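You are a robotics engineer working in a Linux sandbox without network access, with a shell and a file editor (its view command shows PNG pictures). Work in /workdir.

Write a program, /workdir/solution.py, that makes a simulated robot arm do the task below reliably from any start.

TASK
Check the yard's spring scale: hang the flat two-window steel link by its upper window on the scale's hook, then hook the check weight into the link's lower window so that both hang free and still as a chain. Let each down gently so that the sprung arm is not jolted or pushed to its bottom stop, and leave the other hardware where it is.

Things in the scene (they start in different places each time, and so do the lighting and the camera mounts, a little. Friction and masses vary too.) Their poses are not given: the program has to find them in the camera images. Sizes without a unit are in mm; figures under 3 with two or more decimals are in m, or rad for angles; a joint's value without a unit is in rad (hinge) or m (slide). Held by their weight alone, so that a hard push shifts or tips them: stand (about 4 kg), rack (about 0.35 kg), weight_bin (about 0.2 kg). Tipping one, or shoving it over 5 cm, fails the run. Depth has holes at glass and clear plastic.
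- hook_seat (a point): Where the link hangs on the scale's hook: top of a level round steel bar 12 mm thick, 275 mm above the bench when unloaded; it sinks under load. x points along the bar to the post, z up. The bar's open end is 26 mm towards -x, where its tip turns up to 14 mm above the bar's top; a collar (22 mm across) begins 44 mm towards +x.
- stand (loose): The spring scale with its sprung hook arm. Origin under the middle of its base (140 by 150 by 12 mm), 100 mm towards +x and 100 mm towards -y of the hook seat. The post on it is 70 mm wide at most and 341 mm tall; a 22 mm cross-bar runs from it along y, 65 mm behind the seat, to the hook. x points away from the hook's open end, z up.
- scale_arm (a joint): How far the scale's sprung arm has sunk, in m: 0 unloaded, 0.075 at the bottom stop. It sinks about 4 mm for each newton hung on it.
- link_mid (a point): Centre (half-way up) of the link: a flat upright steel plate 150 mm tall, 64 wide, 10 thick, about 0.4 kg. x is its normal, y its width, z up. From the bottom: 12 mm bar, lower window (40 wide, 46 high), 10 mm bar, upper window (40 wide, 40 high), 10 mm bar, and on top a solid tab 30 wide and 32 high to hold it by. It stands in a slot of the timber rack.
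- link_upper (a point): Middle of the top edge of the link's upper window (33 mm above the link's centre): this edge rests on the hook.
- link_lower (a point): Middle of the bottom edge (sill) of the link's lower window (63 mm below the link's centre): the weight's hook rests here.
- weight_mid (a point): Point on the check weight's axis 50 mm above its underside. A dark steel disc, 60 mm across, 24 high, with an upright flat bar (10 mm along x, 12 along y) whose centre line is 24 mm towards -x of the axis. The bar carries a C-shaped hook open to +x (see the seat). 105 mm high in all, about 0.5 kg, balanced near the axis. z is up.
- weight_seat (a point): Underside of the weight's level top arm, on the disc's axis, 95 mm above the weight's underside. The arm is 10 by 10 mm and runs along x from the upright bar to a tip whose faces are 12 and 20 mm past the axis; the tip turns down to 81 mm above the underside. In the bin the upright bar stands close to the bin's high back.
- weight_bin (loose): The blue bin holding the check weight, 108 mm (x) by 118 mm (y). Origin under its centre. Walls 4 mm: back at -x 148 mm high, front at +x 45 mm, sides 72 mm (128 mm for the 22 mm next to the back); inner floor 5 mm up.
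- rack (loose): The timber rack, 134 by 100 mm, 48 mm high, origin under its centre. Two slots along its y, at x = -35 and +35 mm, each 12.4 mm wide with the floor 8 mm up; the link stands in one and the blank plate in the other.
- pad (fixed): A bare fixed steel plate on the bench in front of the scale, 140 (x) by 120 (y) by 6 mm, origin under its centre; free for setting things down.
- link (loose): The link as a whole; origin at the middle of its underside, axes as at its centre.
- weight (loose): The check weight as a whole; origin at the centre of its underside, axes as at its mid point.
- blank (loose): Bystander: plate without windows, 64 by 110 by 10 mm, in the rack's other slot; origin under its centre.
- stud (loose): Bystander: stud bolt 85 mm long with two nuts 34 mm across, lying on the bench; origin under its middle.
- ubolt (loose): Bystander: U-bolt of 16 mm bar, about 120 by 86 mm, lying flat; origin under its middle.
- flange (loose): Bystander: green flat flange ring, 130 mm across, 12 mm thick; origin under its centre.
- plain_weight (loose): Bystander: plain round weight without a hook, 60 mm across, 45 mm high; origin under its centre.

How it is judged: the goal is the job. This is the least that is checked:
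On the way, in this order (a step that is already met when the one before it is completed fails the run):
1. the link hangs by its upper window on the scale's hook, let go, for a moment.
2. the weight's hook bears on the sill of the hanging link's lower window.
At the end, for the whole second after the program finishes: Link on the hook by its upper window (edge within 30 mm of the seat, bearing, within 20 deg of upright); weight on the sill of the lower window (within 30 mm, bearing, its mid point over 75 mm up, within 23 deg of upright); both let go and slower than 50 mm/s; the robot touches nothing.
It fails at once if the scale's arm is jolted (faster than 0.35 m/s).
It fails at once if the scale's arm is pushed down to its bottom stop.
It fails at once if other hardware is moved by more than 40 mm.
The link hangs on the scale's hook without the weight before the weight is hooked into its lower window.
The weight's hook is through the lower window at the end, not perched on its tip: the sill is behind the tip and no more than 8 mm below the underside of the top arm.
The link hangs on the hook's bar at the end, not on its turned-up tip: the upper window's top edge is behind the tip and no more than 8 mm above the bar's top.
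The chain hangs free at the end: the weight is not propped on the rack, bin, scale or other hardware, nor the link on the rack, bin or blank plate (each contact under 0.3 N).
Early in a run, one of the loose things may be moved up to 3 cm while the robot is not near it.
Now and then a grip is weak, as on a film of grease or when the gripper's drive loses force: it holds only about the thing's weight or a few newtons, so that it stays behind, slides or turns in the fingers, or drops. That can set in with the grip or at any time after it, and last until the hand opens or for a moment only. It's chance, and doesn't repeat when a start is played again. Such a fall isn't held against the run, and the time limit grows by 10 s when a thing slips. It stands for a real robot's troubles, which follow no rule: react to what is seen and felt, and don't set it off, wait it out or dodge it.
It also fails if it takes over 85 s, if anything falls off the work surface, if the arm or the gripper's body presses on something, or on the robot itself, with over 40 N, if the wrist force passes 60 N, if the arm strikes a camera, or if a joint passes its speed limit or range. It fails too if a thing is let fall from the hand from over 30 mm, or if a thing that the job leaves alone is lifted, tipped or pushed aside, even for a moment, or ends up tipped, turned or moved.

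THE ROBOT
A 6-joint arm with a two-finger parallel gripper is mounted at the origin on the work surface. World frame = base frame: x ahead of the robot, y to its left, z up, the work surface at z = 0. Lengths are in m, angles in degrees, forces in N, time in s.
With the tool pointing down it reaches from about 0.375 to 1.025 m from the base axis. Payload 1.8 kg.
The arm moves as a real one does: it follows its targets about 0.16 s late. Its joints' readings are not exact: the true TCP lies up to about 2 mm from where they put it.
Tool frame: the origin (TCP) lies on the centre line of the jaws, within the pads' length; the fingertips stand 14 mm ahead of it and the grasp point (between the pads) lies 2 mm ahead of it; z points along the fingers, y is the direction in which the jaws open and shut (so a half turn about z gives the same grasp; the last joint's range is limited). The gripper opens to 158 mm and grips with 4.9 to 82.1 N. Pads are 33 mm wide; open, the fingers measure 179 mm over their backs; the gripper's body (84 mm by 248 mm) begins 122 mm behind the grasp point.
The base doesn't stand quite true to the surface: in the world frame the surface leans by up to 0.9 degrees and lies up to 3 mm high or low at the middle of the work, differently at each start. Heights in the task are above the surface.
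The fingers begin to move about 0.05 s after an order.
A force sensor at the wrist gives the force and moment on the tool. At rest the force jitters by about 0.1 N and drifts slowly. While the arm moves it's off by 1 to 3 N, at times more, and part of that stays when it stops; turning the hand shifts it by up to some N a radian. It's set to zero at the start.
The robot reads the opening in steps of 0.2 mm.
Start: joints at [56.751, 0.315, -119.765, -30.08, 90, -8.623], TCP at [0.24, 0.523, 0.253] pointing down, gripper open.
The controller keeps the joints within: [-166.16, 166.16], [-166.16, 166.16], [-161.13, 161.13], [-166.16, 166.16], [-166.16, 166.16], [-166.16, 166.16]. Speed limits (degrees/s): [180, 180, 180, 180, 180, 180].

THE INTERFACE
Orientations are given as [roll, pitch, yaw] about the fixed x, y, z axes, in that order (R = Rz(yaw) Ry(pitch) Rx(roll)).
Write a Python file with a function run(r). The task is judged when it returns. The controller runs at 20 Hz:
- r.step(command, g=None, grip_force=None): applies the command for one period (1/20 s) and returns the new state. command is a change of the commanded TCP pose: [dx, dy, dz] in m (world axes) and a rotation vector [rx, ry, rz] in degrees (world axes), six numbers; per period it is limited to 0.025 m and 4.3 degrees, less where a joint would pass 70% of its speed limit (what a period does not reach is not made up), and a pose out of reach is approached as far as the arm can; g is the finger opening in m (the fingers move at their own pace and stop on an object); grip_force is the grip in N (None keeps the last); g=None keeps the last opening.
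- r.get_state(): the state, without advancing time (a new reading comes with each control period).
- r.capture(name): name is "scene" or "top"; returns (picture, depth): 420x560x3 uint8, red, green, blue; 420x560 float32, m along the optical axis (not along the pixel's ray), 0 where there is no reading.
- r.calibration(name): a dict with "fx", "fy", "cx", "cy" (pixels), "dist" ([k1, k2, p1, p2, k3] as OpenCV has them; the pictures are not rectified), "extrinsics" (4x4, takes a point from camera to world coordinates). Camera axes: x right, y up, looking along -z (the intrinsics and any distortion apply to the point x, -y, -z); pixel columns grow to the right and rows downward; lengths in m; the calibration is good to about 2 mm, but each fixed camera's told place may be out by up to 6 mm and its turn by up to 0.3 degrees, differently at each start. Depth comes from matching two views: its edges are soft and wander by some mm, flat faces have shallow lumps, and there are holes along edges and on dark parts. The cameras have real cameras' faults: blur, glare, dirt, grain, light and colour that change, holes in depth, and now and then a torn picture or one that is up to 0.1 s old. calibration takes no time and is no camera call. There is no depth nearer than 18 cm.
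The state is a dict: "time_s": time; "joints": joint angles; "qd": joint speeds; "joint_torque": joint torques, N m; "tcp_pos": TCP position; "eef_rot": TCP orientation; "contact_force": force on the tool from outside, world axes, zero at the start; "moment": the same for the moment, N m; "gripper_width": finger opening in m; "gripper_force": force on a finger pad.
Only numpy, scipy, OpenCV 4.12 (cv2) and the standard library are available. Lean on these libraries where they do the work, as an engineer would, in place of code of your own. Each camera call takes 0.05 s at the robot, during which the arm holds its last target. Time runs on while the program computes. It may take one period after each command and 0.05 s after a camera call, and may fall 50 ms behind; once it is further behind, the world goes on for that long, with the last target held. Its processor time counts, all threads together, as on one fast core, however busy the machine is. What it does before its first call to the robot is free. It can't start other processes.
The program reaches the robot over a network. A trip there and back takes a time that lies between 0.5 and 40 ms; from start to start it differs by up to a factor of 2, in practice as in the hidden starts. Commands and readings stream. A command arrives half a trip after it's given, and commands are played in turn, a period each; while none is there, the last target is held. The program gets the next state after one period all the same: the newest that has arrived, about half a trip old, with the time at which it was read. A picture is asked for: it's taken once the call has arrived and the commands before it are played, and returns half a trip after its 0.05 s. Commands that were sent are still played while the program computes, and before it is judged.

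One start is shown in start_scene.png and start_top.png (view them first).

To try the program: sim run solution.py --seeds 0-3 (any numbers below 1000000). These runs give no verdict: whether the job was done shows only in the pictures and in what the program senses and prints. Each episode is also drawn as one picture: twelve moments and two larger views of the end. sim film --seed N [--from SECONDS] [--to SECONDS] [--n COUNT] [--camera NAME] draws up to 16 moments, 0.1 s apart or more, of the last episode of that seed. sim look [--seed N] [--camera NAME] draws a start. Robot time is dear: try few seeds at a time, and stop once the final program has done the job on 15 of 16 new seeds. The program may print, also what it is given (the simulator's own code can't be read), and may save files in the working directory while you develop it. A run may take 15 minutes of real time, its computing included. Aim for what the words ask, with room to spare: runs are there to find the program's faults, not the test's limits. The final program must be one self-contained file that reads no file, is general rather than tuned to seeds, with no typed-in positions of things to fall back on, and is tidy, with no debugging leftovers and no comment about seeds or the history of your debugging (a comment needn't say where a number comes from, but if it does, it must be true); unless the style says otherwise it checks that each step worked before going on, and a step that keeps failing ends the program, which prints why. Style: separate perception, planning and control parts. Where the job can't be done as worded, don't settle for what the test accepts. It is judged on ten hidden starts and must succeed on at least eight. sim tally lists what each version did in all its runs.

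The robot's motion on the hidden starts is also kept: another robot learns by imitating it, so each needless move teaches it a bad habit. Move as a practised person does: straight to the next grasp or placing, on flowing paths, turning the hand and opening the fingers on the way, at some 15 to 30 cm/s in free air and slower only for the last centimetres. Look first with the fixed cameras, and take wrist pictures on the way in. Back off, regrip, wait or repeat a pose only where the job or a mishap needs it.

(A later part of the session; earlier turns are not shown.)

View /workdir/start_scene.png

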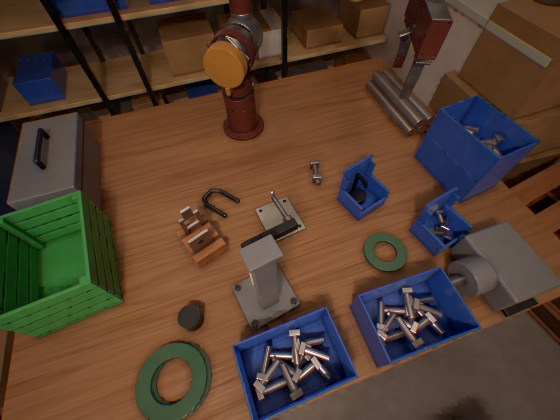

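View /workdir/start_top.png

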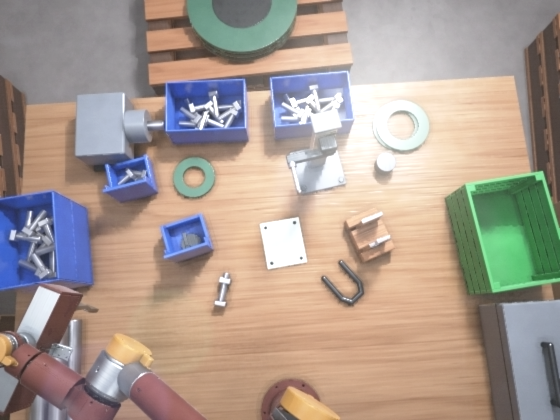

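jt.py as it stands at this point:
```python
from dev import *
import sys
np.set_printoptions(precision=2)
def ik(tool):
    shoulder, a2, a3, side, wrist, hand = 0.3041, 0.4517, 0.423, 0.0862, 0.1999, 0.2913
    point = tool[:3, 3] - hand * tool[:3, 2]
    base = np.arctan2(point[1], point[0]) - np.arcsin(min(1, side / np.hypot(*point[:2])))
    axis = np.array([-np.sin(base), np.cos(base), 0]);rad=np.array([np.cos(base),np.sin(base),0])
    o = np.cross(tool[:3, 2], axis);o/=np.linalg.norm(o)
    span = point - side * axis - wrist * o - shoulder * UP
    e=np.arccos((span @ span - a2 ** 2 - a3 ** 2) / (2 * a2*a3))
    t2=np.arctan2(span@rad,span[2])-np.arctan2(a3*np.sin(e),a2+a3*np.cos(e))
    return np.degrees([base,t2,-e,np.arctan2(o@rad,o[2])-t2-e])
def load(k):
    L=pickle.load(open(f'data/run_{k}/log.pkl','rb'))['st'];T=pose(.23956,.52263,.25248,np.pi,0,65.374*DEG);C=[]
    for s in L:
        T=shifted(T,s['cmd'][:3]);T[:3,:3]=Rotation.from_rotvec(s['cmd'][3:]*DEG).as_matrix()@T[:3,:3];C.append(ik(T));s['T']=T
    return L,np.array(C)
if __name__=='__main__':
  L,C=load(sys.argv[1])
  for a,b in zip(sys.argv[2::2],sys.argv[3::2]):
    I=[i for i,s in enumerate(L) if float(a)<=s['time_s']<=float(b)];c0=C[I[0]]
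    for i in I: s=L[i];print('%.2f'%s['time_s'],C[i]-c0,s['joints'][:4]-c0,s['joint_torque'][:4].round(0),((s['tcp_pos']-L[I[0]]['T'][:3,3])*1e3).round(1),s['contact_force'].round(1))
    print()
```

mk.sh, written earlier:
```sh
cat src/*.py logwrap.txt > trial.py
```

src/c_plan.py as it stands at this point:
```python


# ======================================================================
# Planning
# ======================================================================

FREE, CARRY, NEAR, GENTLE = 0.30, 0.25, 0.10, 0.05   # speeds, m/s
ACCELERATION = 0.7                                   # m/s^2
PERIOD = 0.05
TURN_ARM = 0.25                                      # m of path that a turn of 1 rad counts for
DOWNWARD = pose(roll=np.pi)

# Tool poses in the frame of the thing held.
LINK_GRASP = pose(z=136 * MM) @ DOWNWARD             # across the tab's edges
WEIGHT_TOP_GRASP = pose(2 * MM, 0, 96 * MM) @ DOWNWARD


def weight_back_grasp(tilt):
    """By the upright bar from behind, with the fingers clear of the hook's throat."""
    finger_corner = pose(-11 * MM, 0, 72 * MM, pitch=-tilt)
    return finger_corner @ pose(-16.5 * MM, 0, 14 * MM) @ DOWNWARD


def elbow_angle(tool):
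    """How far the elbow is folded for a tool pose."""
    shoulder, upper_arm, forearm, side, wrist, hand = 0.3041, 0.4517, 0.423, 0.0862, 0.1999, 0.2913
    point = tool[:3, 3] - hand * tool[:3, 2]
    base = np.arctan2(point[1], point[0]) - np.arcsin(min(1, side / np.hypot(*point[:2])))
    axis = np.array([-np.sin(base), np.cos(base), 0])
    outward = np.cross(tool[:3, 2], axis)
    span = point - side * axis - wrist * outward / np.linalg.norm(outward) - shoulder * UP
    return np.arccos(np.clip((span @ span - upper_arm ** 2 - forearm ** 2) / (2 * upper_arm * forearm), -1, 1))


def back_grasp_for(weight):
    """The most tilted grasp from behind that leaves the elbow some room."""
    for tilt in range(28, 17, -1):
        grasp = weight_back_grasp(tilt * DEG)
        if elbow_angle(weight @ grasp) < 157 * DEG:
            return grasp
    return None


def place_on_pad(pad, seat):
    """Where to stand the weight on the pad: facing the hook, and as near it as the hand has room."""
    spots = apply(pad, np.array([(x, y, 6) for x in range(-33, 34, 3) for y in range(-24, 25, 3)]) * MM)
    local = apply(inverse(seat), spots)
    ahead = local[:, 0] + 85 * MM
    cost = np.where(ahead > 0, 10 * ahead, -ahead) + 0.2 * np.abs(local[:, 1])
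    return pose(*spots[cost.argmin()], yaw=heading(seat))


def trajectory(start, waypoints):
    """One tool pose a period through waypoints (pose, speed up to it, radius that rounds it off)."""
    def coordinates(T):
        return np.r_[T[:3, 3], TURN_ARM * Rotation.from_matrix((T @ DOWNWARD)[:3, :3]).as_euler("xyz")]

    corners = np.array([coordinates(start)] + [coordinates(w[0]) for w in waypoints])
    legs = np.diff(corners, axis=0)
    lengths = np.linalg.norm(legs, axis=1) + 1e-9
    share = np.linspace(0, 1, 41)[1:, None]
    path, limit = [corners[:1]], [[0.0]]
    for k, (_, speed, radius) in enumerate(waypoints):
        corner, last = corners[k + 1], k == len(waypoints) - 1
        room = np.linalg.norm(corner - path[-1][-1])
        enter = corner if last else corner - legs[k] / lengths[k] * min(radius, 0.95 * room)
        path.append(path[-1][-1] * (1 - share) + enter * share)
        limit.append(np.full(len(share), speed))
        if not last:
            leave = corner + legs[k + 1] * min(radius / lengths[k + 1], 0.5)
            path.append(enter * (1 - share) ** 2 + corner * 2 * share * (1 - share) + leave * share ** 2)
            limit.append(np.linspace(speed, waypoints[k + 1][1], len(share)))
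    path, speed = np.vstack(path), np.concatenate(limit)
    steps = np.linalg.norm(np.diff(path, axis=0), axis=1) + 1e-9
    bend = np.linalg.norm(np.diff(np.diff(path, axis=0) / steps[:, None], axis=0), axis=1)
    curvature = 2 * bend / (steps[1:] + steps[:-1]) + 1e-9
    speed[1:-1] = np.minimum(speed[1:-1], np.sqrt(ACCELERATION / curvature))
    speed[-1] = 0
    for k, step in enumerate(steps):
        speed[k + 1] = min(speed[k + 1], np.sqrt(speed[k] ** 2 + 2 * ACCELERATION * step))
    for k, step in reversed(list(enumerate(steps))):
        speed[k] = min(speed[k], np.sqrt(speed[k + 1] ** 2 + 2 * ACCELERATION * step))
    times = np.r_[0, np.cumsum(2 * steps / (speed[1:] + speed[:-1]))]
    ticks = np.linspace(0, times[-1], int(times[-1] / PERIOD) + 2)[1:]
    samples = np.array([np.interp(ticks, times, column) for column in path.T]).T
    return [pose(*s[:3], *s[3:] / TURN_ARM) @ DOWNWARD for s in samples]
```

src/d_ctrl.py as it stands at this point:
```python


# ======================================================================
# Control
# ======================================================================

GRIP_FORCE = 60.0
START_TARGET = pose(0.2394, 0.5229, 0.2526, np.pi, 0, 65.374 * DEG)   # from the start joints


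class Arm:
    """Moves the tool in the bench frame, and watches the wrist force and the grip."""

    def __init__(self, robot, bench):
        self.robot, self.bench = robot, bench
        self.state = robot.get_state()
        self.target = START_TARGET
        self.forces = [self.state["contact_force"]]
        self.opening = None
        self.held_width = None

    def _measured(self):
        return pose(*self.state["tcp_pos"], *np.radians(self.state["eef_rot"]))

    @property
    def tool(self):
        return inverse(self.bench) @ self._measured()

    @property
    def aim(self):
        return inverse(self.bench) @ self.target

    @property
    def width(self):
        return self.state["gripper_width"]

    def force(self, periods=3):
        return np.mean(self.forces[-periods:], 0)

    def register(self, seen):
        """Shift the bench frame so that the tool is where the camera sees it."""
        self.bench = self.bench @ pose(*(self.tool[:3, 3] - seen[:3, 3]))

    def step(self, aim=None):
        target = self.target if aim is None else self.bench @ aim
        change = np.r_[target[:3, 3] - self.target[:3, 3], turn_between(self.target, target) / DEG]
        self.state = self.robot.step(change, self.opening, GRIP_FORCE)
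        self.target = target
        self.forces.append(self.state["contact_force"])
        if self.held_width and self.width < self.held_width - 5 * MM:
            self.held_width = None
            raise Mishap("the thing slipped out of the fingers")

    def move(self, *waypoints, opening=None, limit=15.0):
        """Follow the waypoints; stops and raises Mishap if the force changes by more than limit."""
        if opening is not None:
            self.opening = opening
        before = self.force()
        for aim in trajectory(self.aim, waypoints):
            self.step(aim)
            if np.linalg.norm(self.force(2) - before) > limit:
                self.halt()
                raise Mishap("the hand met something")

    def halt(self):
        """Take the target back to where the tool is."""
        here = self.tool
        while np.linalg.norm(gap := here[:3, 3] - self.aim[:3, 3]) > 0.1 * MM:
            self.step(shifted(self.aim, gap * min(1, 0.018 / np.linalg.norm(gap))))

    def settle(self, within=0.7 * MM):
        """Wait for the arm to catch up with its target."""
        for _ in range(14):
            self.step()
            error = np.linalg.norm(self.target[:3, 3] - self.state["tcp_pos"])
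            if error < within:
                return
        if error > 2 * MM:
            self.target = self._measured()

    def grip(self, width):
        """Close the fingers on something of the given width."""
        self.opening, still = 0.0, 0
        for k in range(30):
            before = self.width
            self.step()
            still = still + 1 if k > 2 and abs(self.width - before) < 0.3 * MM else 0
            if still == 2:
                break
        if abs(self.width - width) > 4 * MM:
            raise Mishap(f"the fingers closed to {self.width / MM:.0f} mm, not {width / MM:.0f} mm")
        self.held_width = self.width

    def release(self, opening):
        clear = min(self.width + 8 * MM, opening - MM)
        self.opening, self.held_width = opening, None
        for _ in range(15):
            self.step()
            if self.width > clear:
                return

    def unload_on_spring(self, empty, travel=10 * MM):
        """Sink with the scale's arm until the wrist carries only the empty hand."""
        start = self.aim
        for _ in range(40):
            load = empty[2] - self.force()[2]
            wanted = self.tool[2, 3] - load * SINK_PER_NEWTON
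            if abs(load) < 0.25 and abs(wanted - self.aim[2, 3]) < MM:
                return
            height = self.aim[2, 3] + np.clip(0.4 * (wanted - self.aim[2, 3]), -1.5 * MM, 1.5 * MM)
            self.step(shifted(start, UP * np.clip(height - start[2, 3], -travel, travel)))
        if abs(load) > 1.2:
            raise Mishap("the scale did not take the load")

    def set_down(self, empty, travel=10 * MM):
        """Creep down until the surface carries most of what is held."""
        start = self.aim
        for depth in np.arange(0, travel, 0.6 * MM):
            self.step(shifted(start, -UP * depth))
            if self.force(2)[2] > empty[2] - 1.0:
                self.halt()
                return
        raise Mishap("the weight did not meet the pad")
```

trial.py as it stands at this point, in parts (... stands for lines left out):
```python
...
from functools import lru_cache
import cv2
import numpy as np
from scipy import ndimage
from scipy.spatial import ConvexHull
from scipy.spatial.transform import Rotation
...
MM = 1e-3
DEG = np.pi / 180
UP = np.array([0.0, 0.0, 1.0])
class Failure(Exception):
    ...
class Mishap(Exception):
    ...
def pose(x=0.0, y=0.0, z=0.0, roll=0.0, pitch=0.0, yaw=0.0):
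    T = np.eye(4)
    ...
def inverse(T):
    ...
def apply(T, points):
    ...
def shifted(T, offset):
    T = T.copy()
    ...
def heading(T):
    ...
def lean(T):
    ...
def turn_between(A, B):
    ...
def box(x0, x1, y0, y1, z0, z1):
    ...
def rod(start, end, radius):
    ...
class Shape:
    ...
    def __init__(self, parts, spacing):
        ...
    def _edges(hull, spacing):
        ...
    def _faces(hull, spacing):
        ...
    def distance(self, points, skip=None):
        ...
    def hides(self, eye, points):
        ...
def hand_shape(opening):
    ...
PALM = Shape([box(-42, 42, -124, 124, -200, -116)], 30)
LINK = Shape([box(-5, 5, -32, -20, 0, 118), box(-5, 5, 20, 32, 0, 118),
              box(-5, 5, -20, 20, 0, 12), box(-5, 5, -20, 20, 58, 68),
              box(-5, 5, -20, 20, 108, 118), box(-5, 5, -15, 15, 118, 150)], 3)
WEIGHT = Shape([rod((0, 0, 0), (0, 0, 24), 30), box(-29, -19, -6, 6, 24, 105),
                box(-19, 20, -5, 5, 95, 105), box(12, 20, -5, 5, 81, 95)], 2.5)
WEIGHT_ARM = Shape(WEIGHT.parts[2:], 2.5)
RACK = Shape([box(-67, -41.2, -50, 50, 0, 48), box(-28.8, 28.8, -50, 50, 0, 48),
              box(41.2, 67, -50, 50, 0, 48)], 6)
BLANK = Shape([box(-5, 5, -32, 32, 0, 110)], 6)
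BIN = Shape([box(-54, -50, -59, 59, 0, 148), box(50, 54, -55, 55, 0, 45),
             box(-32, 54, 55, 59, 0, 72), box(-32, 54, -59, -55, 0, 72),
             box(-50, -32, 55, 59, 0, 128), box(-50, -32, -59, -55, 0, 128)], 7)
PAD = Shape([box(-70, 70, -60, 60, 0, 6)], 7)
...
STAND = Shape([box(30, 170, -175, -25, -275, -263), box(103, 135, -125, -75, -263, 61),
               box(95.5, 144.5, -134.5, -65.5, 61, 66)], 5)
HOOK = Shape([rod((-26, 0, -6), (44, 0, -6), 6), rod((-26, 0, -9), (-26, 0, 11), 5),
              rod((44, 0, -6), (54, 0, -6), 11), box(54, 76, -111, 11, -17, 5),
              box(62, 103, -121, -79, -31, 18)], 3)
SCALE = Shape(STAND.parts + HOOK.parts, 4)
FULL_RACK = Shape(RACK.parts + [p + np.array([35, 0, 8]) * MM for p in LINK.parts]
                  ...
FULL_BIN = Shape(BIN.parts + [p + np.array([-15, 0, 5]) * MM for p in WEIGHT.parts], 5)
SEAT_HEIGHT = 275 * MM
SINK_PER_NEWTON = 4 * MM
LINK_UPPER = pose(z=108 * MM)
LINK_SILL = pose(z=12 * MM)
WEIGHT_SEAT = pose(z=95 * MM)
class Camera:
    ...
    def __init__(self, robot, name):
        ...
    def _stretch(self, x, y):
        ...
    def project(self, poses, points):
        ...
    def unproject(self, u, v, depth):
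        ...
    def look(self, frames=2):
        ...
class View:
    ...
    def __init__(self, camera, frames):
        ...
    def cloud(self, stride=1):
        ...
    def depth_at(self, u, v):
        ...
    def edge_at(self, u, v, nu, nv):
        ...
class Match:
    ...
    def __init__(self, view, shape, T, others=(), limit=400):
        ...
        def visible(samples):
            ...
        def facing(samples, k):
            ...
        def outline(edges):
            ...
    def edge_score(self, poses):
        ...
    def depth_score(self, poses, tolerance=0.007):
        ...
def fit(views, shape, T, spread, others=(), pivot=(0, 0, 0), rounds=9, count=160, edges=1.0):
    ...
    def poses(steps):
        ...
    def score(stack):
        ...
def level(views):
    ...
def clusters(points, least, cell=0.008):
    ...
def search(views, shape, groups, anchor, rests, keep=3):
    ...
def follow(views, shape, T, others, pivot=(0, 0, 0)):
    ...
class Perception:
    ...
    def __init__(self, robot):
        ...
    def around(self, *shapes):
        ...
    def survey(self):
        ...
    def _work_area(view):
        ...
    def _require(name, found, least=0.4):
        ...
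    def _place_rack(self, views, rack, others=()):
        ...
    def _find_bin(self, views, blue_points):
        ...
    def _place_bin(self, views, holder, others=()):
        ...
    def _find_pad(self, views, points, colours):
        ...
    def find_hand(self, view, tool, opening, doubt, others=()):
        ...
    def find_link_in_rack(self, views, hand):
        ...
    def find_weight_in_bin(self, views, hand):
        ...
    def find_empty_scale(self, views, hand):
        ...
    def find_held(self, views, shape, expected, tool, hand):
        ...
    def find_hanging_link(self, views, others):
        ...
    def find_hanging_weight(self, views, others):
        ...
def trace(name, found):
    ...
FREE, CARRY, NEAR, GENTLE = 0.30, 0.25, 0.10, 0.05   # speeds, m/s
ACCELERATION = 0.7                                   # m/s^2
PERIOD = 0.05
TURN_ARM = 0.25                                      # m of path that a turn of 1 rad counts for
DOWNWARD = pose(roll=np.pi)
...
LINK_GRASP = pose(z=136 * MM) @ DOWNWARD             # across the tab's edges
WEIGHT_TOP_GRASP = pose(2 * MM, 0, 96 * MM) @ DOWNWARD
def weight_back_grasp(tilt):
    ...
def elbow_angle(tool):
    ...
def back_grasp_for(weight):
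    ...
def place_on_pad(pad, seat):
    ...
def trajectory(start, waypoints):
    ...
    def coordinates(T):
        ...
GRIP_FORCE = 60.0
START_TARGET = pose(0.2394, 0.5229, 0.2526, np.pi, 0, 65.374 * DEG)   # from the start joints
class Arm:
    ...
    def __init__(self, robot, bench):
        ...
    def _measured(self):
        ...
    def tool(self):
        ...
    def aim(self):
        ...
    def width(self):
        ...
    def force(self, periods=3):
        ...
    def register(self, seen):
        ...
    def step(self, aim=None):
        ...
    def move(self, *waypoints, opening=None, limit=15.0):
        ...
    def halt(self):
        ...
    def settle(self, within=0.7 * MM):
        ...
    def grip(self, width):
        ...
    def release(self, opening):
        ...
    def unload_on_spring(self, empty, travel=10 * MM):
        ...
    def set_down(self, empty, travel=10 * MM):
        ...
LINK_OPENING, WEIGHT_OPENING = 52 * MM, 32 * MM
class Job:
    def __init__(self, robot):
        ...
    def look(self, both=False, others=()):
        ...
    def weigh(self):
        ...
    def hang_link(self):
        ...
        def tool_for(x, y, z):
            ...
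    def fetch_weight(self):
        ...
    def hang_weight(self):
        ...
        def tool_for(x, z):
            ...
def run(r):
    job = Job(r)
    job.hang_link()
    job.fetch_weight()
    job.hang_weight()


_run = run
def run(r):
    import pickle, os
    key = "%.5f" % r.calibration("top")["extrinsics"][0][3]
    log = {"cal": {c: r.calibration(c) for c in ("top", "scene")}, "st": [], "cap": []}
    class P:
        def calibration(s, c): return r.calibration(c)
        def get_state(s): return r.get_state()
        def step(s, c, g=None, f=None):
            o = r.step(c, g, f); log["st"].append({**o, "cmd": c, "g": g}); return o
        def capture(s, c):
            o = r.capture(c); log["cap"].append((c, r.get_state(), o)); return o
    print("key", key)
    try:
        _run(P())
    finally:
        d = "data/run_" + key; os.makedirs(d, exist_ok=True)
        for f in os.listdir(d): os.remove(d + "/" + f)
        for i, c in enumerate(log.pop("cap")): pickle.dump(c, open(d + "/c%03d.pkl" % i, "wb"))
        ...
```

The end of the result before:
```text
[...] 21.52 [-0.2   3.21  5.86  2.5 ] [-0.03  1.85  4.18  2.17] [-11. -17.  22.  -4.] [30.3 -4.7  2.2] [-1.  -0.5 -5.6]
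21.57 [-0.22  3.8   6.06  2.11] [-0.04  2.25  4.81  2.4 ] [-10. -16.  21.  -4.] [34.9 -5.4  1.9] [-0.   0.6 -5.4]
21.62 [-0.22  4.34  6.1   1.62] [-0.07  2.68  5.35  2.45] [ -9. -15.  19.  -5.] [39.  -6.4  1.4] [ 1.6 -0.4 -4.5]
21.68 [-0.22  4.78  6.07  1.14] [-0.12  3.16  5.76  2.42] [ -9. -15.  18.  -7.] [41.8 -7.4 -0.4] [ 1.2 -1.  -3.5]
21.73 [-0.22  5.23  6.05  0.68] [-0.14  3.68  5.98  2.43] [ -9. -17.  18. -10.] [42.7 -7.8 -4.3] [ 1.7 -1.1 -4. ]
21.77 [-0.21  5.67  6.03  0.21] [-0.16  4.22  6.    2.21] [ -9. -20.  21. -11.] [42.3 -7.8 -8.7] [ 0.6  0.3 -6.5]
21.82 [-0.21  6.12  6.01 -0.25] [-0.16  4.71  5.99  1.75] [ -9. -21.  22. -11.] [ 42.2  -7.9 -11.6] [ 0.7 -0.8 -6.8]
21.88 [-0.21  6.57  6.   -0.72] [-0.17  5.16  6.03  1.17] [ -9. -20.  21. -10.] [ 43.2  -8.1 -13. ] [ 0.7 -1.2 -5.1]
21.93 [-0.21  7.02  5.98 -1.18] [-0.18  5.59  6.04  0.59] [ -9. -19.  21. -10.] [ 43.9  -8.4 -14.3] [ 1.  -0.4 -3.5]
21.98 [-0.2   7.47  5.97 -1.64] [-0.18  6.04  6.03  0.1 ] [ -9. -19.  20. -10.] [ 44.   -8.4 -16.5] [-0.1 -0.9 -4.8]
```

```bash
cd /workdir; cat > idn.py <<'E'
from jt import *
from scipy.optimize import least_squares
np.set_printoptions(precision=3)
for k in sys.argv[1:]:
  L,C=load(k);t=np.array([s['time_s'] for s in L]);Q=np.array([s['joints'][:4] for s in L])
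  tt=np.arange(t[0]-.05,t[-1],.01)
  for j in range(4):
    tk=np.c_[t-.0499,t].ravel();ck=np.c_[np.r_[C[0,j],C[:-1,j]],C[:,j]].ravel()
    def f(x):
        d,tau,T,dl=x;c=np.interp(tt-dl,tk,ck);q=Q[0,j];i=0;o=[];m=q
        for u in c:
            m+=(u-m)*.01/T;e=u-q;i+=(m-q)*.01/tau;a=e+i;q+=(a-max(-d,min(d,a)))*.01/T;o.append(q)
        return (np.interp(t,tt,o)-Q[:,j])[30:]
    o=least_squares(f,[.2,.5,.08,.07],loss='soft_l1',f_scale=.03,diff_step=1e-2);print(k,j,o.x,o.x[2]+o.x[3],np.median(abs(o.fun)),o.fun.std())
E
python3 idn.py 0.27722 0.29386
```

```text
0.27722 0 [0.381 0.287 0.131 0.054] 0.18535366098956257 0.020511646558845964 0.10400442238790626
0.27722 1 [0.104 1.802 0.079 0.092] 0.17076370811251063 0.06779463684727238 0.11162516919747865
0.27722 2 [0.228 0.693 0.104 0.073] 0.17716877589633792 0.10860582050335665 0.17250934112102997
0.27722 3 [0.322 0.153 0.126 0.057] 0.1831512132988193 0.08766662521838242 0.1354929963010825
0.29386 0 [0.231 1.567 0.11  0.074] 0.18357570740072962 0.04208355142212028 0.08596348185547431
0.29386 1 [0.148 1.486 0.082 0.099] 0.18052578249897921 0.06328198028326426 0.13991677743993572
0.29386 2 [0.311 0.1   0.125 0.074] 0.19803137715286417 0.0860722772088991 0.16190992569122087
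0.29386 3 [0.308 0.177 0.126 0.064] 0.1906011689722214 0.06806093344418684 0.14271116359027208
```

```bash
cd /workdir; cat > idn.py <<'E'
from jt import *
np.set_printoptions(precision=2,linewidth=220)
D=[load(k) for k in sys.argv[1:]]
for j in range(4):
    X=[];Y=[]
    for L,C in D:
        t=np.array([s['time_s'] for s in L]);idx=np.r_[0,np.cumsum(np.maximum(1,np.round(np.diff(t)/.05))).astype(int)]
        c=np.full(idx[-1]+1,np.nan);q=c.copy();c[idx]=C[:,j];q[idx]=[s['joints'][j] for s in L]
        for i in range(len(c)):
            if np.isnan(c[i]): c[i]=c[i-1]
        d=np.r_[0,np.diff(c)];S=[0]
        for x in d[1:]: S.append(np.clip(S[-1]+x/.03,-1,1))
        dS=np.r_[0,np.diff(S)]
        for i in range(45,len(c)):
            if not np.isnan(q[i]): X.append(np.r_[d[i-np.arange(7)],dS[i-np.arange(30)]]);Y.append(c[i]-q[i])
    X=np.array(X);Y=np.array(Y);w=np.linalg.lstsq(X,Y,rcond=None)[0];print(j,w[:7],w[:7].sum()*.05,(X@w-Y).std(),'\n',w[7:])
E
python3 idn.py 0.27722 0.29386
```

```text
0 [ 1.03  0.92  0.78  0.36  0.09 -0.08  0.34] 0.17150191843357387 0.1124713463979144 
 [ 0.   -0.   -0.    0.02  0.06  0.1   0.11  0.11  0.12  0.12  0.12  0.13  0.12  0.12  0.12  0.12  0.11  0.11  0.1   0.09  0.09  0.09  0.07  0.08  0.05  0.08  0.06  0.08  0.07  0.11]
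1 [ 1.13  0.88  0.65  0.41  0.12 -0.02  0.21] 0.16943842443215126 0.14133878991708532 
 [-0.01 -0.02 -0.01  0.04  0.08  0.1   0.09  0.08  0.06  0.05  0.04  0.05  0.05  0.05  0.05  0.05  0.05  0.05  0.05  0.05  0.05  0.05  0.05  0.05  0.04  0.03  0.04  0.03  0.03  0.03]
2 [ 1.17  0.78  0.7   0.46  0.02 -0.26  0.59] 0.1728431747192941 0.15882276298415085 
 [-0.01 -0.    0.02  0.02  0.08  0.13  0.11  0.13  0.1   0.09  0.09  0.08  0.09  0.08  0.08  0.08  0.07  0.06  0.06  0.06  0.05  0.05  0.05  0.05  0.05  0.05  0.05  0.03  0.03  0.04]
3 [1.06 0.85 0.58 0.32 0.13 0.1  0.26] 0.16514192369034064 0.17059649526834958 
 [-0.02 -0.01  0.03  0.08  0.12  0.13  0.1   0.09  0.09  0.09  0.08  0.06  0.07  0.07  0.08  0.08  0.06  0.05  0.04  0.04  0.05  0.05  0.06  0.07  0.06  0.06  0.05  0.04  0.05  0.04]
```

```bash
cd /workdir; python3 - <<'E'
s=open('src/c_plan.py').read()
a=s.index("def elbow_angle");b=s.index("def back_grasp_for")
s=s[:a]+'''def main_joints(tool):
    """Angles, axes and places of the base, shoulder, elbow and first wrist joint for a tool pose."""
    height, upper_arm, forearm, side, wrist, hand = 0.3041, 0.4517, 0.423, 0.0862, 0.1999, 0.2913
    point = tool[:3, 3] - hand * tool[:3, 2]
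    base = np.arctan2(point[1], point[0]) - np.arcsin(min(1, side / np.hypot(*point[:2])))
    radial, axis = pose(yaw=base)[:3, :2].T
    outward = np.cross(tool[:3, 2], axis)
    span = point - side * axis - wrist * outward / np.linalg.norm(outward) - height * UP
    fold = np.arccos(np.clip((span @ span - upper_arm ** 2 - forearm ** 2) / (2 * upper_arm * forearm), -1, 1))
    shoulder = (np.arctan2(span @ radial, span[2])
                - np.arctan2(forearm * np.sin(fold), upper_arm + forearm * np.cos(fold)))
    elbow = upper_arm * (np.sin(shoulder) * radial + np.cos(shoulder) * UP)
    angles = [base, shoulder, fold, np.arctan2(outward @ radial, outward[2]) - shoulder - fold]
    return np.array(angles), np.array([UP, axis, axis, axis]), height * UP + [0 * UP, 0 * UP, elbow, span]


def elbow_angle(tool):
    return main_joints(tool)[0][2]


'''+s[b:]
open('src/c_plan.py','w').write(s)
s=open('src/d_ctrl.py').read()
s=s.replace("0.2394, 0.5229, 0.2526","0.23956, 0.52263, 0.25248")
s=s.replace('''class Arm:''','''class FrictionLead:
    """A joint that reverses hangs back until its drive has overcome friction, which bends
    straight paths by some millimetres.  This leads each joint's target by that much."""

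    LEAD = np.array([0.11, 0.13, 0.22, 0.16]) * DEG
    FADE = 1.0   # s in which the drives take the friction up by themselves

    def __init__(self, target):
        self.angles = main_joints(target)[0]
        self.direction, self.taken_up = np.zeros(4), np.zeros(4)

    def __call__(self, target):
        angles, axes, places = main_joints(target)
        self.direction = np.clip(self.direction + np.clip((angles - self.angles) / (0.04 * DEG), -1, 1), -1, 1)
        self.taken_up += (self.direction - self.taken_up) * PERIOD / self.FADE
        self.angles = angles
        turns = axes * (self.LEAD * (self.direction - self.taken_up))[:, None]
        led = shifted(target, np.cross(turns, target[:3, 3] - places).sum(0))
        led[:3, :3] = Rotation.from_rotvec(turns.sum(0)).as_matrix() @ led[:3, :3]
        return led


class Arm:''')
s=s.replace("        self.target = START_TARGET\n","        self.target = self.sent = START_TARGET\n        self.lead = FrictionLead(START_TARGET)\n")
s=s.replace('''        change = np.r_[target[:3, 3] - self.target[:3, 3], turn_between(self.target, target) / DEG]''','''        sent = self.lead(target)
        change = np.r_[sent[:3, 3] - self.sent[:3, 3], turn_between(self.sent, sent) / DEG]''').replace("        self.target = target\n","        self.target, self.sent = target, sent\n").replace("self.target = self._measured()","self.target = self.sent = self._measured()")
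open('src/d_ctrl.py','w').write(s)
E
cat src/[a-d]*.py > ex3.py; cat >> ex3.py <<'E'
def run(r):
    np.set_printoptions(suppress=True,precision=1,linewidth=200)
    a=Arm(r,np.eye(4));P=lambda x,y,z:pose(x,y,z)@DOWNWARD
    a.move((P(.45,.1,.26),FREE,0));log=[];st=a.step
    def step(aim=None): st(aim);log.append(a.state['tcp_pos'])
    a.step=step
    for lead,fade in (([0,0,0,0],1),([.11,.13,.22,.16],1),([.11,.13,.22,.16],.5),([.1,.08,.22,.08],.6),([.1,.1,.25,.16],1.5)):
        a.lead.LEAD=np.array(lead)*DEG;a.lead.FADE=fade;print(lead,fade)
        a.move((P(.47,0,.19),FREE,0));log.clear()
        for i in range(14):a.step()
        print(' stop',(np.array(log)[[4,7,13]]-[.47,0,.19]).ravel()*1e3);log.clear()
        a.move((P(.47,0,.13),NEAR,0))
        for i in range(10):a.step()
        print(' down',(np.array(log)[::2,0]-.47)*1e3,(log[-4]-[.47,0,.13])*1e3);log.clear()
        a.move((P(.47,0,.26),.15,.04),(P(.45,.1,.26),CARRY,0))
        print(' up',(np.array(log)[:16,0]-.47)*1e3)
        for i in range(10):a.step()
E
sim run ex3.py --seeds 2
```

```text
seed 2: ran (27.86 s)
  peaks (forces smoothed over 0.04 s; joint_speed as a share of its limit): {'wrist_N': 3.2, 'joint_speed': 0.18}
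  printed:
    [0, 0, 0, 0] 1
     stop [0.5 0.5 0.8 0.4 0.4 0.7 0.1 0.3 0.2]
     down [ 0.1  0.3  1.1  0.5 -0.2 -0.1 -0.  -0.2 -1.  -0.3  0.5  0.4  0.3] [ 0.5 -0.1  0.6]
     up [ 0.3  0.2  0.3  0.1 -1.8 -4.  -4.3 -3.2 -2.3 -2.1 -2.2 -2.1 -2.1 -2.  -2.  -2. ]
    [0.11, 0.13, 0.22, 0.16] 1
     stop [ 0.1  0.1  0.2  0.2 -0.2  0.  -0.  -0.4 -0.3]
     down [-0.   0.3  1.   0.3 -0.3 -0.2 -0.2 -0.3 -1.1 -0.4  0.4  0.4  0.2] [ 0.5 -0.2  0.4]
     up [ 0.2  0.2  0.2 -0.3 -1.  -0.6  0.4  1.1  1.2  1.1  1.   0.9  0.8  0.6  0.5  0.3]
    [0.11, 0.13, 0.22, 0.16] 0.5
     stop [-0.   0.7  0.4  0.2  0.4  0.3  0.1  0.2  0. ]
     down [ 0.   0.3  1.1  0.5 -0.2 -0.1 -0.1 -0.2 -1.  -0.3  0.5  0.4  0.3] [0.5 0.  0.5]
     up [ 0.3  0.2  0.3 -0.3 -1.2 -1.  -0.2  0.5  0.5  0.4  0.2  0.1 -0.  -0.2 -0.3 -0.5]
    [0.1, 0.08, 0.22, 0.08] 0.6
     stop [-0.   0.4  0.5  0.1  0.1  0.4 -0.  -0.1  0. ]
     down [-0.   0.3  1.   0.4 -0.3 -0.2 -0.1 -0.3 -1.  -0.4  0.5  0.4  0.2] [ 0.5 -0.2  0.5]
     up [ 0.2  0.2  0.2 -0.1 -0.8 -0.5  0.4  1.1  1.1  1.   0.8  0.7  0.5  0.4  0.2  0. ]
    [0.1, 0.1, 0.25, 0.16] 1.5
     stop [ 0.1  0.2 -0.   0.2 -0.1 -0.1  0.1 -0.4 -0.4]
     down [ 0.1  0.4  1.   0.4 -0.3 -0.2 -0.1 -0.3 -1.1 -0.4  0.4  0.4  0.2] [ 0.5 -0.5  0.3]
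     up [ 0.2  0.2  0.2 -0.3 -0.7 -0.   1.1  1.8  1.9  1.8  1.8  1.7  1.5  1.4  1.2  1.1]
seed 2 drawn, picture: /workdir/pics/film_14_2.png
1 run
```

```bash
cd /workdir; sed -i 's/FADE = 1.0 /FADE = 0.55/' src/d_ctrl.py
python3 - <<'E'
s=open('logwrap.txt').read()
s=s.replace("_run = run\n","""_run = run
_JOB = []
_init = Job.__init__
def _i(s, r): _JOB.append(s); _init(s, r)
Job.__init__ = _i
def _swing(r):
    e = _JOB[-1].eyes; o = []
    fr = [r.capture("top") for i in range(24)]
    for f in fr:
        T = fit([View(e.top, [f])], WEIGHT, e.at[WEIGHT], [3, 4, 0, 0, 0, 0], e.around(HOOK, LINK))[0]
        o.append((inverse(e.at[WEIGHT]) @ T)[:2, 3] * 1e3)
    for row in np.array(o).T: print("swing", " ".join("%.1f" % x for x in row - row.mean()))
""").replace("        _run(P())\n","        _run(P())\n        _swing(r)\n")
open('logwrap.txt','w').write(s)
E
sh mk.sh; sim run trial.py --seeds 2-8 > o.txt; grep -v -E "held near|held far|  rack|  scale|  pad|  bin|weight's bin|thing in|hanging|  hook" o.txt
```

```text
seed 2: ran (27.77 s, 0.96 s of it while the program computed)
  peaks (forces smoothed over 0.04 s; joint_speed as a share of its limit): {'wrist_N': 9.51, 'joint_speed': 0.68}
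  printed:
    key 0.27027
        link [531.5, 288.1, 8.0, -0.0, 0.3, -13.7] 0.77
        weight [474.0, -265.6, 5.0, 0.0, 0.0, -4.4] 0.79
        hand err [-3.8, -1.2, -3.3, 0.0, 0.0, -0.0] 0.87
        link [531.5, 287.6, 8.0, 0.0, -0.1, -14.0] 0.86
    t 3.3833 F [-0.36 -0.69 -1.01] 0.052088999999999996 0.0
        hand err [0.3, 0.4, 0.2, -0.0, 0.0, 0.0] 0.87
    t 7.5083 F [-0.35 -0.38 -5.21] 0.029535 59.99931335449219
    load 4.197094519824673 trim -1.1971002327565983 [ 0.17429707  0.30314885 -0.10012722]
        hand err [-0.4, -0.6, -0.7, 0.0, 0.0, -0.0] 0.92
        link on hook [0.0, -0.1, -0.0, 1.5, -0.2, 0.7] 0
        weight [473.6, -266.0, 5.0, 0.0, 0.0, -2.8] 0.89
    t 12.45 F [-0.19 -0.55 -1.03] 0.032041 0.0
    set down -0.5948682239215602
    t 19.0 F [-0.19 -0.32 -1.32] 0.032041 0.0
    [  -4.37872804   39.11076649 -155.79118948 -132.65696462   87.3354968
        6.55970855] 156.62477594934887
        hand err [-1.3, 0.6, -1.0, 0.0, 0.0, -0.0] 0.91
        link on hook [-0.2, -0.2, -0.0, 1.6, -0.3, 0.6] 0
    t 21.0417 F [-0.44 -0.36 -6.62] 0.011456 59.99258995056152
    load 5.298046225116159 trim -0.19825870449353966 [-0.51686114 -0.31323172 -0.22914021]
        hand err [0.6, -0.2, 1.7, -0.0, 0.0, -0.0] 0.92
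        link on hook [0.3, -0.2, 0.0, 1.0, -0.7, 0.6] 0
        weight on sill [-1.4, -2.9, -0.9, 0.7, 0.9, -0.9] 0
    swing 0.4 0.5 1.3 1.8 -0.1 -0.4 -1.3 -1.8 -1.8 0.4 -1.0 -0.0 1.1 0.1 0.0 -0.1 0.6 0.2 -0.2 0.2 -0.9 -0.7 0.7 1.0
    swing -0.1 1.4 0.9 -0.1 0.7 0.5 -1.2 -1.3 0.4 -0.7 -1.1 0.8 -0.3 -0.6 0.9 0.6 0.7 0.6 -0.7 -0.3 -1.0 -0.9 0.5 0.1
seed 3: stopped at 5.23 s: the program stopped with an error, or used up its computing time (5.23 s, 0.43 s of it while the program computed)
  peaks (forces smoothed over 0.04 s; joint_speed as a share of its limit): {'wrist_N': 4.89, 'joint_speed': 0.16}
  printed:
    Traceback (most recent call last):
      File "/workdir/trial.py", line 946, in run
        _run(P())
        ~~~~^^^^^
      File "/workdir/trial.py", line 916, in run
        job.hang_link()
        ~~~~~~~~~~~~~^^
      File "/workdir/trial.py", line 836, in hang_link
        arm.move((shifted(grasp, 45 * MM * UP), 0.15, 0.01), (shifted(grasp, 175 * MM * UP), CARRY, 0.07),
        ~~~~~~~~^^^^^^^^^^^^^^^^^^^^^^^^^^^^^^^^^^^^^^^^^^^^^^^^^^^^^^^^^^^^^^^^^^^^^^^^^^^^^^^^^^^^^^^^^^
      File "/workdir/trial.py", line 721, in move
        self.step(aim)
        ~~~~~~~~~^^^^^
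      File "/workdir/trial.py", line 713, in step
        raise Mishap("the thing slipped out of the fingers")
    program.Mishap: the thing slipped out of the fingers
    key 0.28184
        link [466.0, 281.6, 8.0, 0.0, -0.3, 0.2] 0.73
        weight [508.9, -299.8, 5.0, 0.0, 0.0, 13.3] 0.74
        hand err [-3.3, 2.3, -3.7, -0.0, 0.0, -0.0] 0.89
        link [465.5, 280.9, 8.0, -0.0, 0.1, 1.0] 0.79
    t 3.5333 F [-0.18 -0.6  -1.4 ] 0.052088999999999996 0.0
seed 4: stopped at 4.98 s: the program stopped with an error, or used up its computing time (4.98 s, 0.46 s of it while the program computed)
  peaks (forces smoothed over 0.04 s; joint_speed as a share of its limit): {'wrist_N': 4.88, 'joint_speed': 0.15}
  printed:
    Traceback (most recent call last):
      File "/workdir/trial.py", line 946, in run
        _run(P())
        ~~~~^^^^^
      File "/workdir/trial.py", line 916, in run
        job.hang_link()
        ~~~~~~~~~~~~~^^
      File "/workdir/trial.py", line 836, in hang_link
        arm.move((shifted(grasp, 45 * MM * UP), 0.15, 0.01), (shifted(grasp, 175 * MM * UP), CARRY, 0.07),
        ~~~~~~~~^^^^^^^^^^^^^^^^^^^^^^^^^^^^^^^^^^^^^^^^^^^^^^^^^^^^^^^^^^^^^^^^^^^^^^^^^^^^^^^^^^^^^^^^^^
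      File "/workdir/trial.py", line 721, in move
        self.step(aim)
        ~~~~~~~~~^^^^^
      File "/workdir/trial.py", line 713, in step
        raise Mishap("the thing slipped out of the fingers")
    program.Mishap: the thing slipped out of the fingers
    key 0.30439
        link [504.2, 267.7, 8.0, -0.0, -0.4, -5.3] 0.63
        weight [508.6, -282.0, 5.0, 0.0, 0.0, 12.2] 0.76
        hand err [-6.4, 1.3, -3.8, 0.0, 0.0, 0.0] 0.86
        link [501.7, 268.7, 8.0, 0.0, -0.1, -6.1] 0.71
    t 3.275 F [ 0.22  0.51 -0.07] 0.052088999999999996 0.0
seed 5: ran (27.02 s, 0.98 s of it while the program computed)
  peaks (forces smoothed over 0.04 s; joint_speed as a share of its limit): {'wrist_N': 9.8, 'joint_speed': 0.62}
  printed:
    key 0.28049
        link [536.1, 299.9, 8.0, 0.0, -0.7, -10.3] 0.82
        weight [462.9, -265.4, 5.0, 0.0, 0.0, 19.6] 0.77
        hand err [-1.6, 1.4, 1.0, -0.0, 0.0, 0.0] 0.93
        link [535.0, 297.6, 8.0, 0.0, 0.0, -10.5] 0.91
    t 3.35 F [ 0.07 -0.64 -1.01] 0.052088999999999996 0.0
        hand err [0.6, -0.3, 0.3, 0.0, 0.0, 0.0] 0.91
    t 7.125 F [-0.02 -0.51 -5.04] 0.029535 59.99029755592346
    load 4.033396895716983 trim -0.634628470145282 [ 0.82275564  0.2582959  -0.21893572]
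        hand err [0.2, 0.4, -0.7, -0.0, 0.0, 0.0] 0.91
        link on hook [0.3, -0.2, 0.0, 1.7, -0.1, 6.1] 0
        weight [464.9, -265.6, 5.0, 0.0, 0.0, 24.5] 0.83
    t 12.1083 F [ 0.23 -0.36 -1.09] 0.032041 0.0
    set down 0.3780549209884687
    t 18.6583 F [ 0.13 -0.62 -1.17] 0.032041 0.0
    [ -10.1437089    29.07471363 -156.62304928 -117.47369575   92.12544672
       -3.61087093] 156.99280781393284
        hand err [-2.3, 0.0, -0.2, -0.0, 0.0, -0.0] 0.9
        link on hook [0.3, -0.5, -0.0, 2.1, -0.3, 7.7] 0
    t 20.6917 F [ 0.02 -0.86 -7.17] 0.011456 60.000041127204895
    load 6.00338756665203 trim -0.17691534794725405 [-0.11620248 -0.47150268  0.231303  ]
        hand err [1.4, -0.2, 0.7, -0.0, 0.0, -0.0] 0.9
        link on hook [0.3, -0.8, -0.0, 2.6, -0.4, 9.0] 0
        weight on sill [-0.6, -4.2, -2.0, -1.4, 0.3, -4.2] 0
    swing -0.7 -0.5 -0.4 2.7 0.8 0.8 -0.3 -0.8 -0.5 -0.6 -0.1 -0.6 -0.5 -0.6 1.0 0.7 1.2 0.1 -0.4 0.9 -0.5 -0.5 -1.1 0.1
    swing 2.1 1.9 0.4 -0.7 -0.8 -0.9 -0.3 -0.5 -0.4 -0.6 0.2 0.1 0.4 1.0 0.4 -0.1 -0.8 -0.4 0.3 -0.5 0.1 -0.6 -0.6 0.1
seed 6: ran (27.26 s, 1.02 s of it while the program computed)
  peaks (forces smoothed over 0.04 s; joint_speed as a share of its limit): {'wrist_N': 10.27, 'joint_speed': 0.68}
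  printed:
    key 0.28703
        link [507.2, 297.0, 8.0, 0.0, 0.0, 14.3] 0.71
        weight [510.3, -311.5, 5.0, 0.0, 0.0, 6.5] 0.71
        hand err [-3.8, 1.7, -3.1, 0.0, 0.0, -0.0] 0.86
        link [506.6, 297.7, 8.0, -0.0, -0.2, 14.6] 0.69
    t 2.9917 F [-0.07 -0.72 -1.2 ] 0.052088999999999996 0.0
        hand err [0.8, -2.2, 0.3, 0.0, 0.0, 0.0] 0.77
    t 7.2167 F [-0.02 -0.73 -5.77] 0.029535 59.998478293418884
    load 4.574641354689556 trim -1.5545990639512786 [-0.44580685  0.33297719 -0.1410054 ]
        hand err [2.0, -0.6, 0.2, -0.0, 0.0, -0.0] 0.82
        link on hook [0.0, 0.2, 0.0, -0.5, 0.3, 0.4] 0
        weight [510.7, -311.0, 5.0, 0.0, 0.0, 4.3] 0.64
    t 12.275 F [-0.02 -0.63 -1.03] 0.032041 0.0
    set down 0.40573464958103267
    t 18.825 F [ 0.21 -0.55 -0.78] 0.032041 0.0
    [ -11.29050502   36.5843651  -156.15939513 -129.86331871   93.88159637
       -7.45560347] 156.15785271774558
        hand err [-1.6, 2.0, 0.3, 0.0, 0.0, -0.0] 0.9
        link on hook [0.3, 0.2, -0.0, -1.4, -0.5, -0.4] 0
    t 20.8667 F [-0.08 -0.88 -6.73] 0.011456 59.99886989593506
    load 5.94440691299931 trim -1.0452803272124334 [-0.37315327  0.30215178 -0.04646913]
        hand err [-0.1, -1.2, -0.2, 0.0, 0.0, 0.0] 0.92
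        link on hook [-0.1, 0.5, -0.0, -1.1, -0.4, -1.0] 0
        weight on sill [0.0, 2.7, 0.3, -0.0, 0.9, 1.6] 0
    swing 1.4 0.3 0.8 1.1 1.1 0.8 1.1 -0.9 -1.3 -0.2 -1.5 -0.9 -0.8 0.8 -1.7 0.5 0.7 0.7 0.8 -1.1 -0.8 -0.3 -0.6 -0.1
    swing 0.2 0.2 0.2 1.2 0.1 0.1 1.2 0.8 -0.2 -1.0 -0.2 -0.6 0.2 0.0 -0.4 0.1 0.6 0.8 -0.1 -0.1 -0.1 -0.1 -1.5 -1.4
seed 7: ran (28.39 s, 0.93 s of it while the program computed)
  peaks (forces smoothed over 0.04 s; joint_speed as a share of its limit): {'wrist_N': 9.02, 'joint_speed': 0.65}
  printed:
    key 0.25245
        link [556.3, -275.8, 8.0, -0.0, -0.2, -9.2] 0.74
        weight [470.1, 273.0, 5.0, 0.0, 0.0, 2.9] 0.69
        hand err [-2.9, -2.4, -2.8, -0.0, 0.0, 0.0] 0.62
        link [556.4, -275.5, 8.0, 0.0, -0.3, -9.4] 0.68
    t 4.8583 F [-0.11 -0.05 -0.02] 0.052088999999999996 0.0
        hand err [0.1, 1.2, 1.1, 0.0, 0.0, -0.0] 0.7
    t 8.9833 F [ 0.12 -0.29 -4.84] 0.029535 59.99456226825714
    load 4.819350988566448 trim -1.5772016048715143 [-0.32800223 -0.11462786 -0.18333993]
        hand err [1.8, 0.6, 0.5, 0.0, 0.0, -0.0] 0.78
        link on hook [0.6, -0.0, 0.0, -1.1, -0.4, -0.1] 0
        weight [471.3, 273.5, 5.0, 0.0, 0.0, 4.4] 0.67
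    t 13.5167 F [-0.05 -0.49 -0.06] 0.032041 0.0
    set down -0.11142731174267062
    t 19.7667 F [-0.05 -0.42 -0.16] 0.032041 0.0
    [  -9.50438075   30.63016836 -156.65025041 -120.63362144   91.24955501
       -1.03149602] 156.9710585260816
        hand err [-1.9, -0.5, -1.7, -0.0, 0.0, -0.0] 0.81
        link on hook [0.6, 0.4, -0.0, -1.2, -0.4, -1.3] 0
    t 21.8583 F [-0.11 -0.42 -5.43] 0.011456 59.99767184257507
    load 5.269427043355265 trim 0.016778509718984314 [0.03777503 0.23222135 0.02873306]
        hand err [1.0, -0.2, 1.8, -0.0, 0.0, 0.0] 0.8
        link on hook [0.8, -0.1, 0.0, -0.3, -0.4, -0.7] 0
        weight on sill [-1.4, 0.3, 2.6, 0.9, -0.9, 1.7] 0
    swing 1.8 -0.0 -1.5 -0.4 0.6 0.7 -0.5 -1.1 0.5 1.6 1.7 -0.5 -1.1 -0.7 -0.5 -2.0 2.0 -0.4 -0.8 -0.6 -2.4 0.4 1.4 1.9
    swing 0.0 -0.8 -0.9 -0.3 0.1 0.1 -0.6 0.1 0.5 0.3 0.9 0.3 -0.1 -0.4 -0.2 -0.5 -0.2 0.1 -0.7 0.2 -0.1 0.4 0.8 0.8
seed 8: ran (27.82 s, 1.08 s of it while the program computed)
  peaks (forces smoothed over 0.04 s; joint_speed as a share of its limit): {'wrist_N': 8.38, 'joint_speed': 0.67}
  printed:
    key 0.28412
        link [522.7, 248.8, 8.0, -0.0, 0.1, -10.6] 0.72
        weight [467.0, -281.3, 5.0, 0.0, 0.0, 0.8] 0.66
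        hand err [1.5, 2.0, -0.1, 0.0, 0.0, -0.0] 0.85
        link [523.4, 248.1, 8.0, -0.0, -0.3, -10.6] 0.82
    t 3.4667 F [-0.55  0.43 -1.03] 0.052088999999999996 0.0
        hand err [-0.5, -1.0, -1.5, 0.0, 0.0, 0.0] 0.83
    t 7.3417 F [-0.21  0.22 -4.87] 0.029535 59.988341331481934
    load 3.833841400020167 trim 0.9046307313791968 [-0.02493077  0.57348443  0.16509431]
        hand err [-0.6, 0.1, -1.2, -0.0, 0.0, 0.0] 0.95
        link on hook [-0.3, -0.4, -0.0, 1.3, -0.6, 0.5] 0
        weight [467.4, -281.2, 5.0, 0.0, 0.0, -1.4] 0.94
    t 12.9333 F [-0.16  0.2  -1.1 ] 0.032041 0.0
    set down 0.46521110122631215
    t 19.3833 F [ 0.04  0.21 -1.36] 0.032041 0.0
    [ -15.19612423   37.88145046 -156.49397611 -130.31097096  100.3744347
      -20.73208691] 156.37087305120698
        hand err [-1.4, 1.0, -0.1, -0.0, 0.0, -0.0] 0.88
        link on hook [-0.1, -1.1, -0.0, 1.5, -1.3, 0.2] 0
    t 21.375 F [-0.54  0.07 -6.06] 0.011456 59.997283816337585
    load 4.695212343009171 trim -0.18960676741419658 [-0.66709859 -0.29760605  0.04479367]
        hand err [0.5, -1.3, 0.7, -0.0, 0.0, 0.0] 0.88
        link on hook [-0.6, -0.5, 0.0, 2.2, -0.6, 0.6] 0
        weight on sill [-0.8, -2.8, -0.0, -1.4, 0.3, -0.9] 0
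    swing -1.1 -0.7 0.2 1.1 0.7 0.3 0.6 0.9 0.3 -0.7 -1.1 -0.0 -1.2 0.6 1.3 1.0 0.4 0.4 -0.2 0.5 0.4 -1.8 -0.9 -1.1
    swing 0.8 1.0 0.3 -0.8 -1.3 -1.7 -1.1 -1.3 0.3 0.4 0.9 0.8 1.2 0.8 0.7 0.2 -0.8 -0.6 -1.4 -0.6 0.4 0.6 0.7 0.4
seed 2 drawn, picture: /workdir/pics/film_21_2.png
seed 3 drawn, picture: /workdir/pics/film_21_3.png
seed 4 drawn, picture: /workdir/pics/film_21_4.png
seed 5 drawn, picture: /workdir/pics/film_21_5.png
seed 6 drawn, picture: /workdir/pics/film_21_6.png
seed 7 drawn, picture: /workdir/pics/film_21_7.png
seed 8 drawn, picture: /workdir/pics/film_21_8.png
7 run
```

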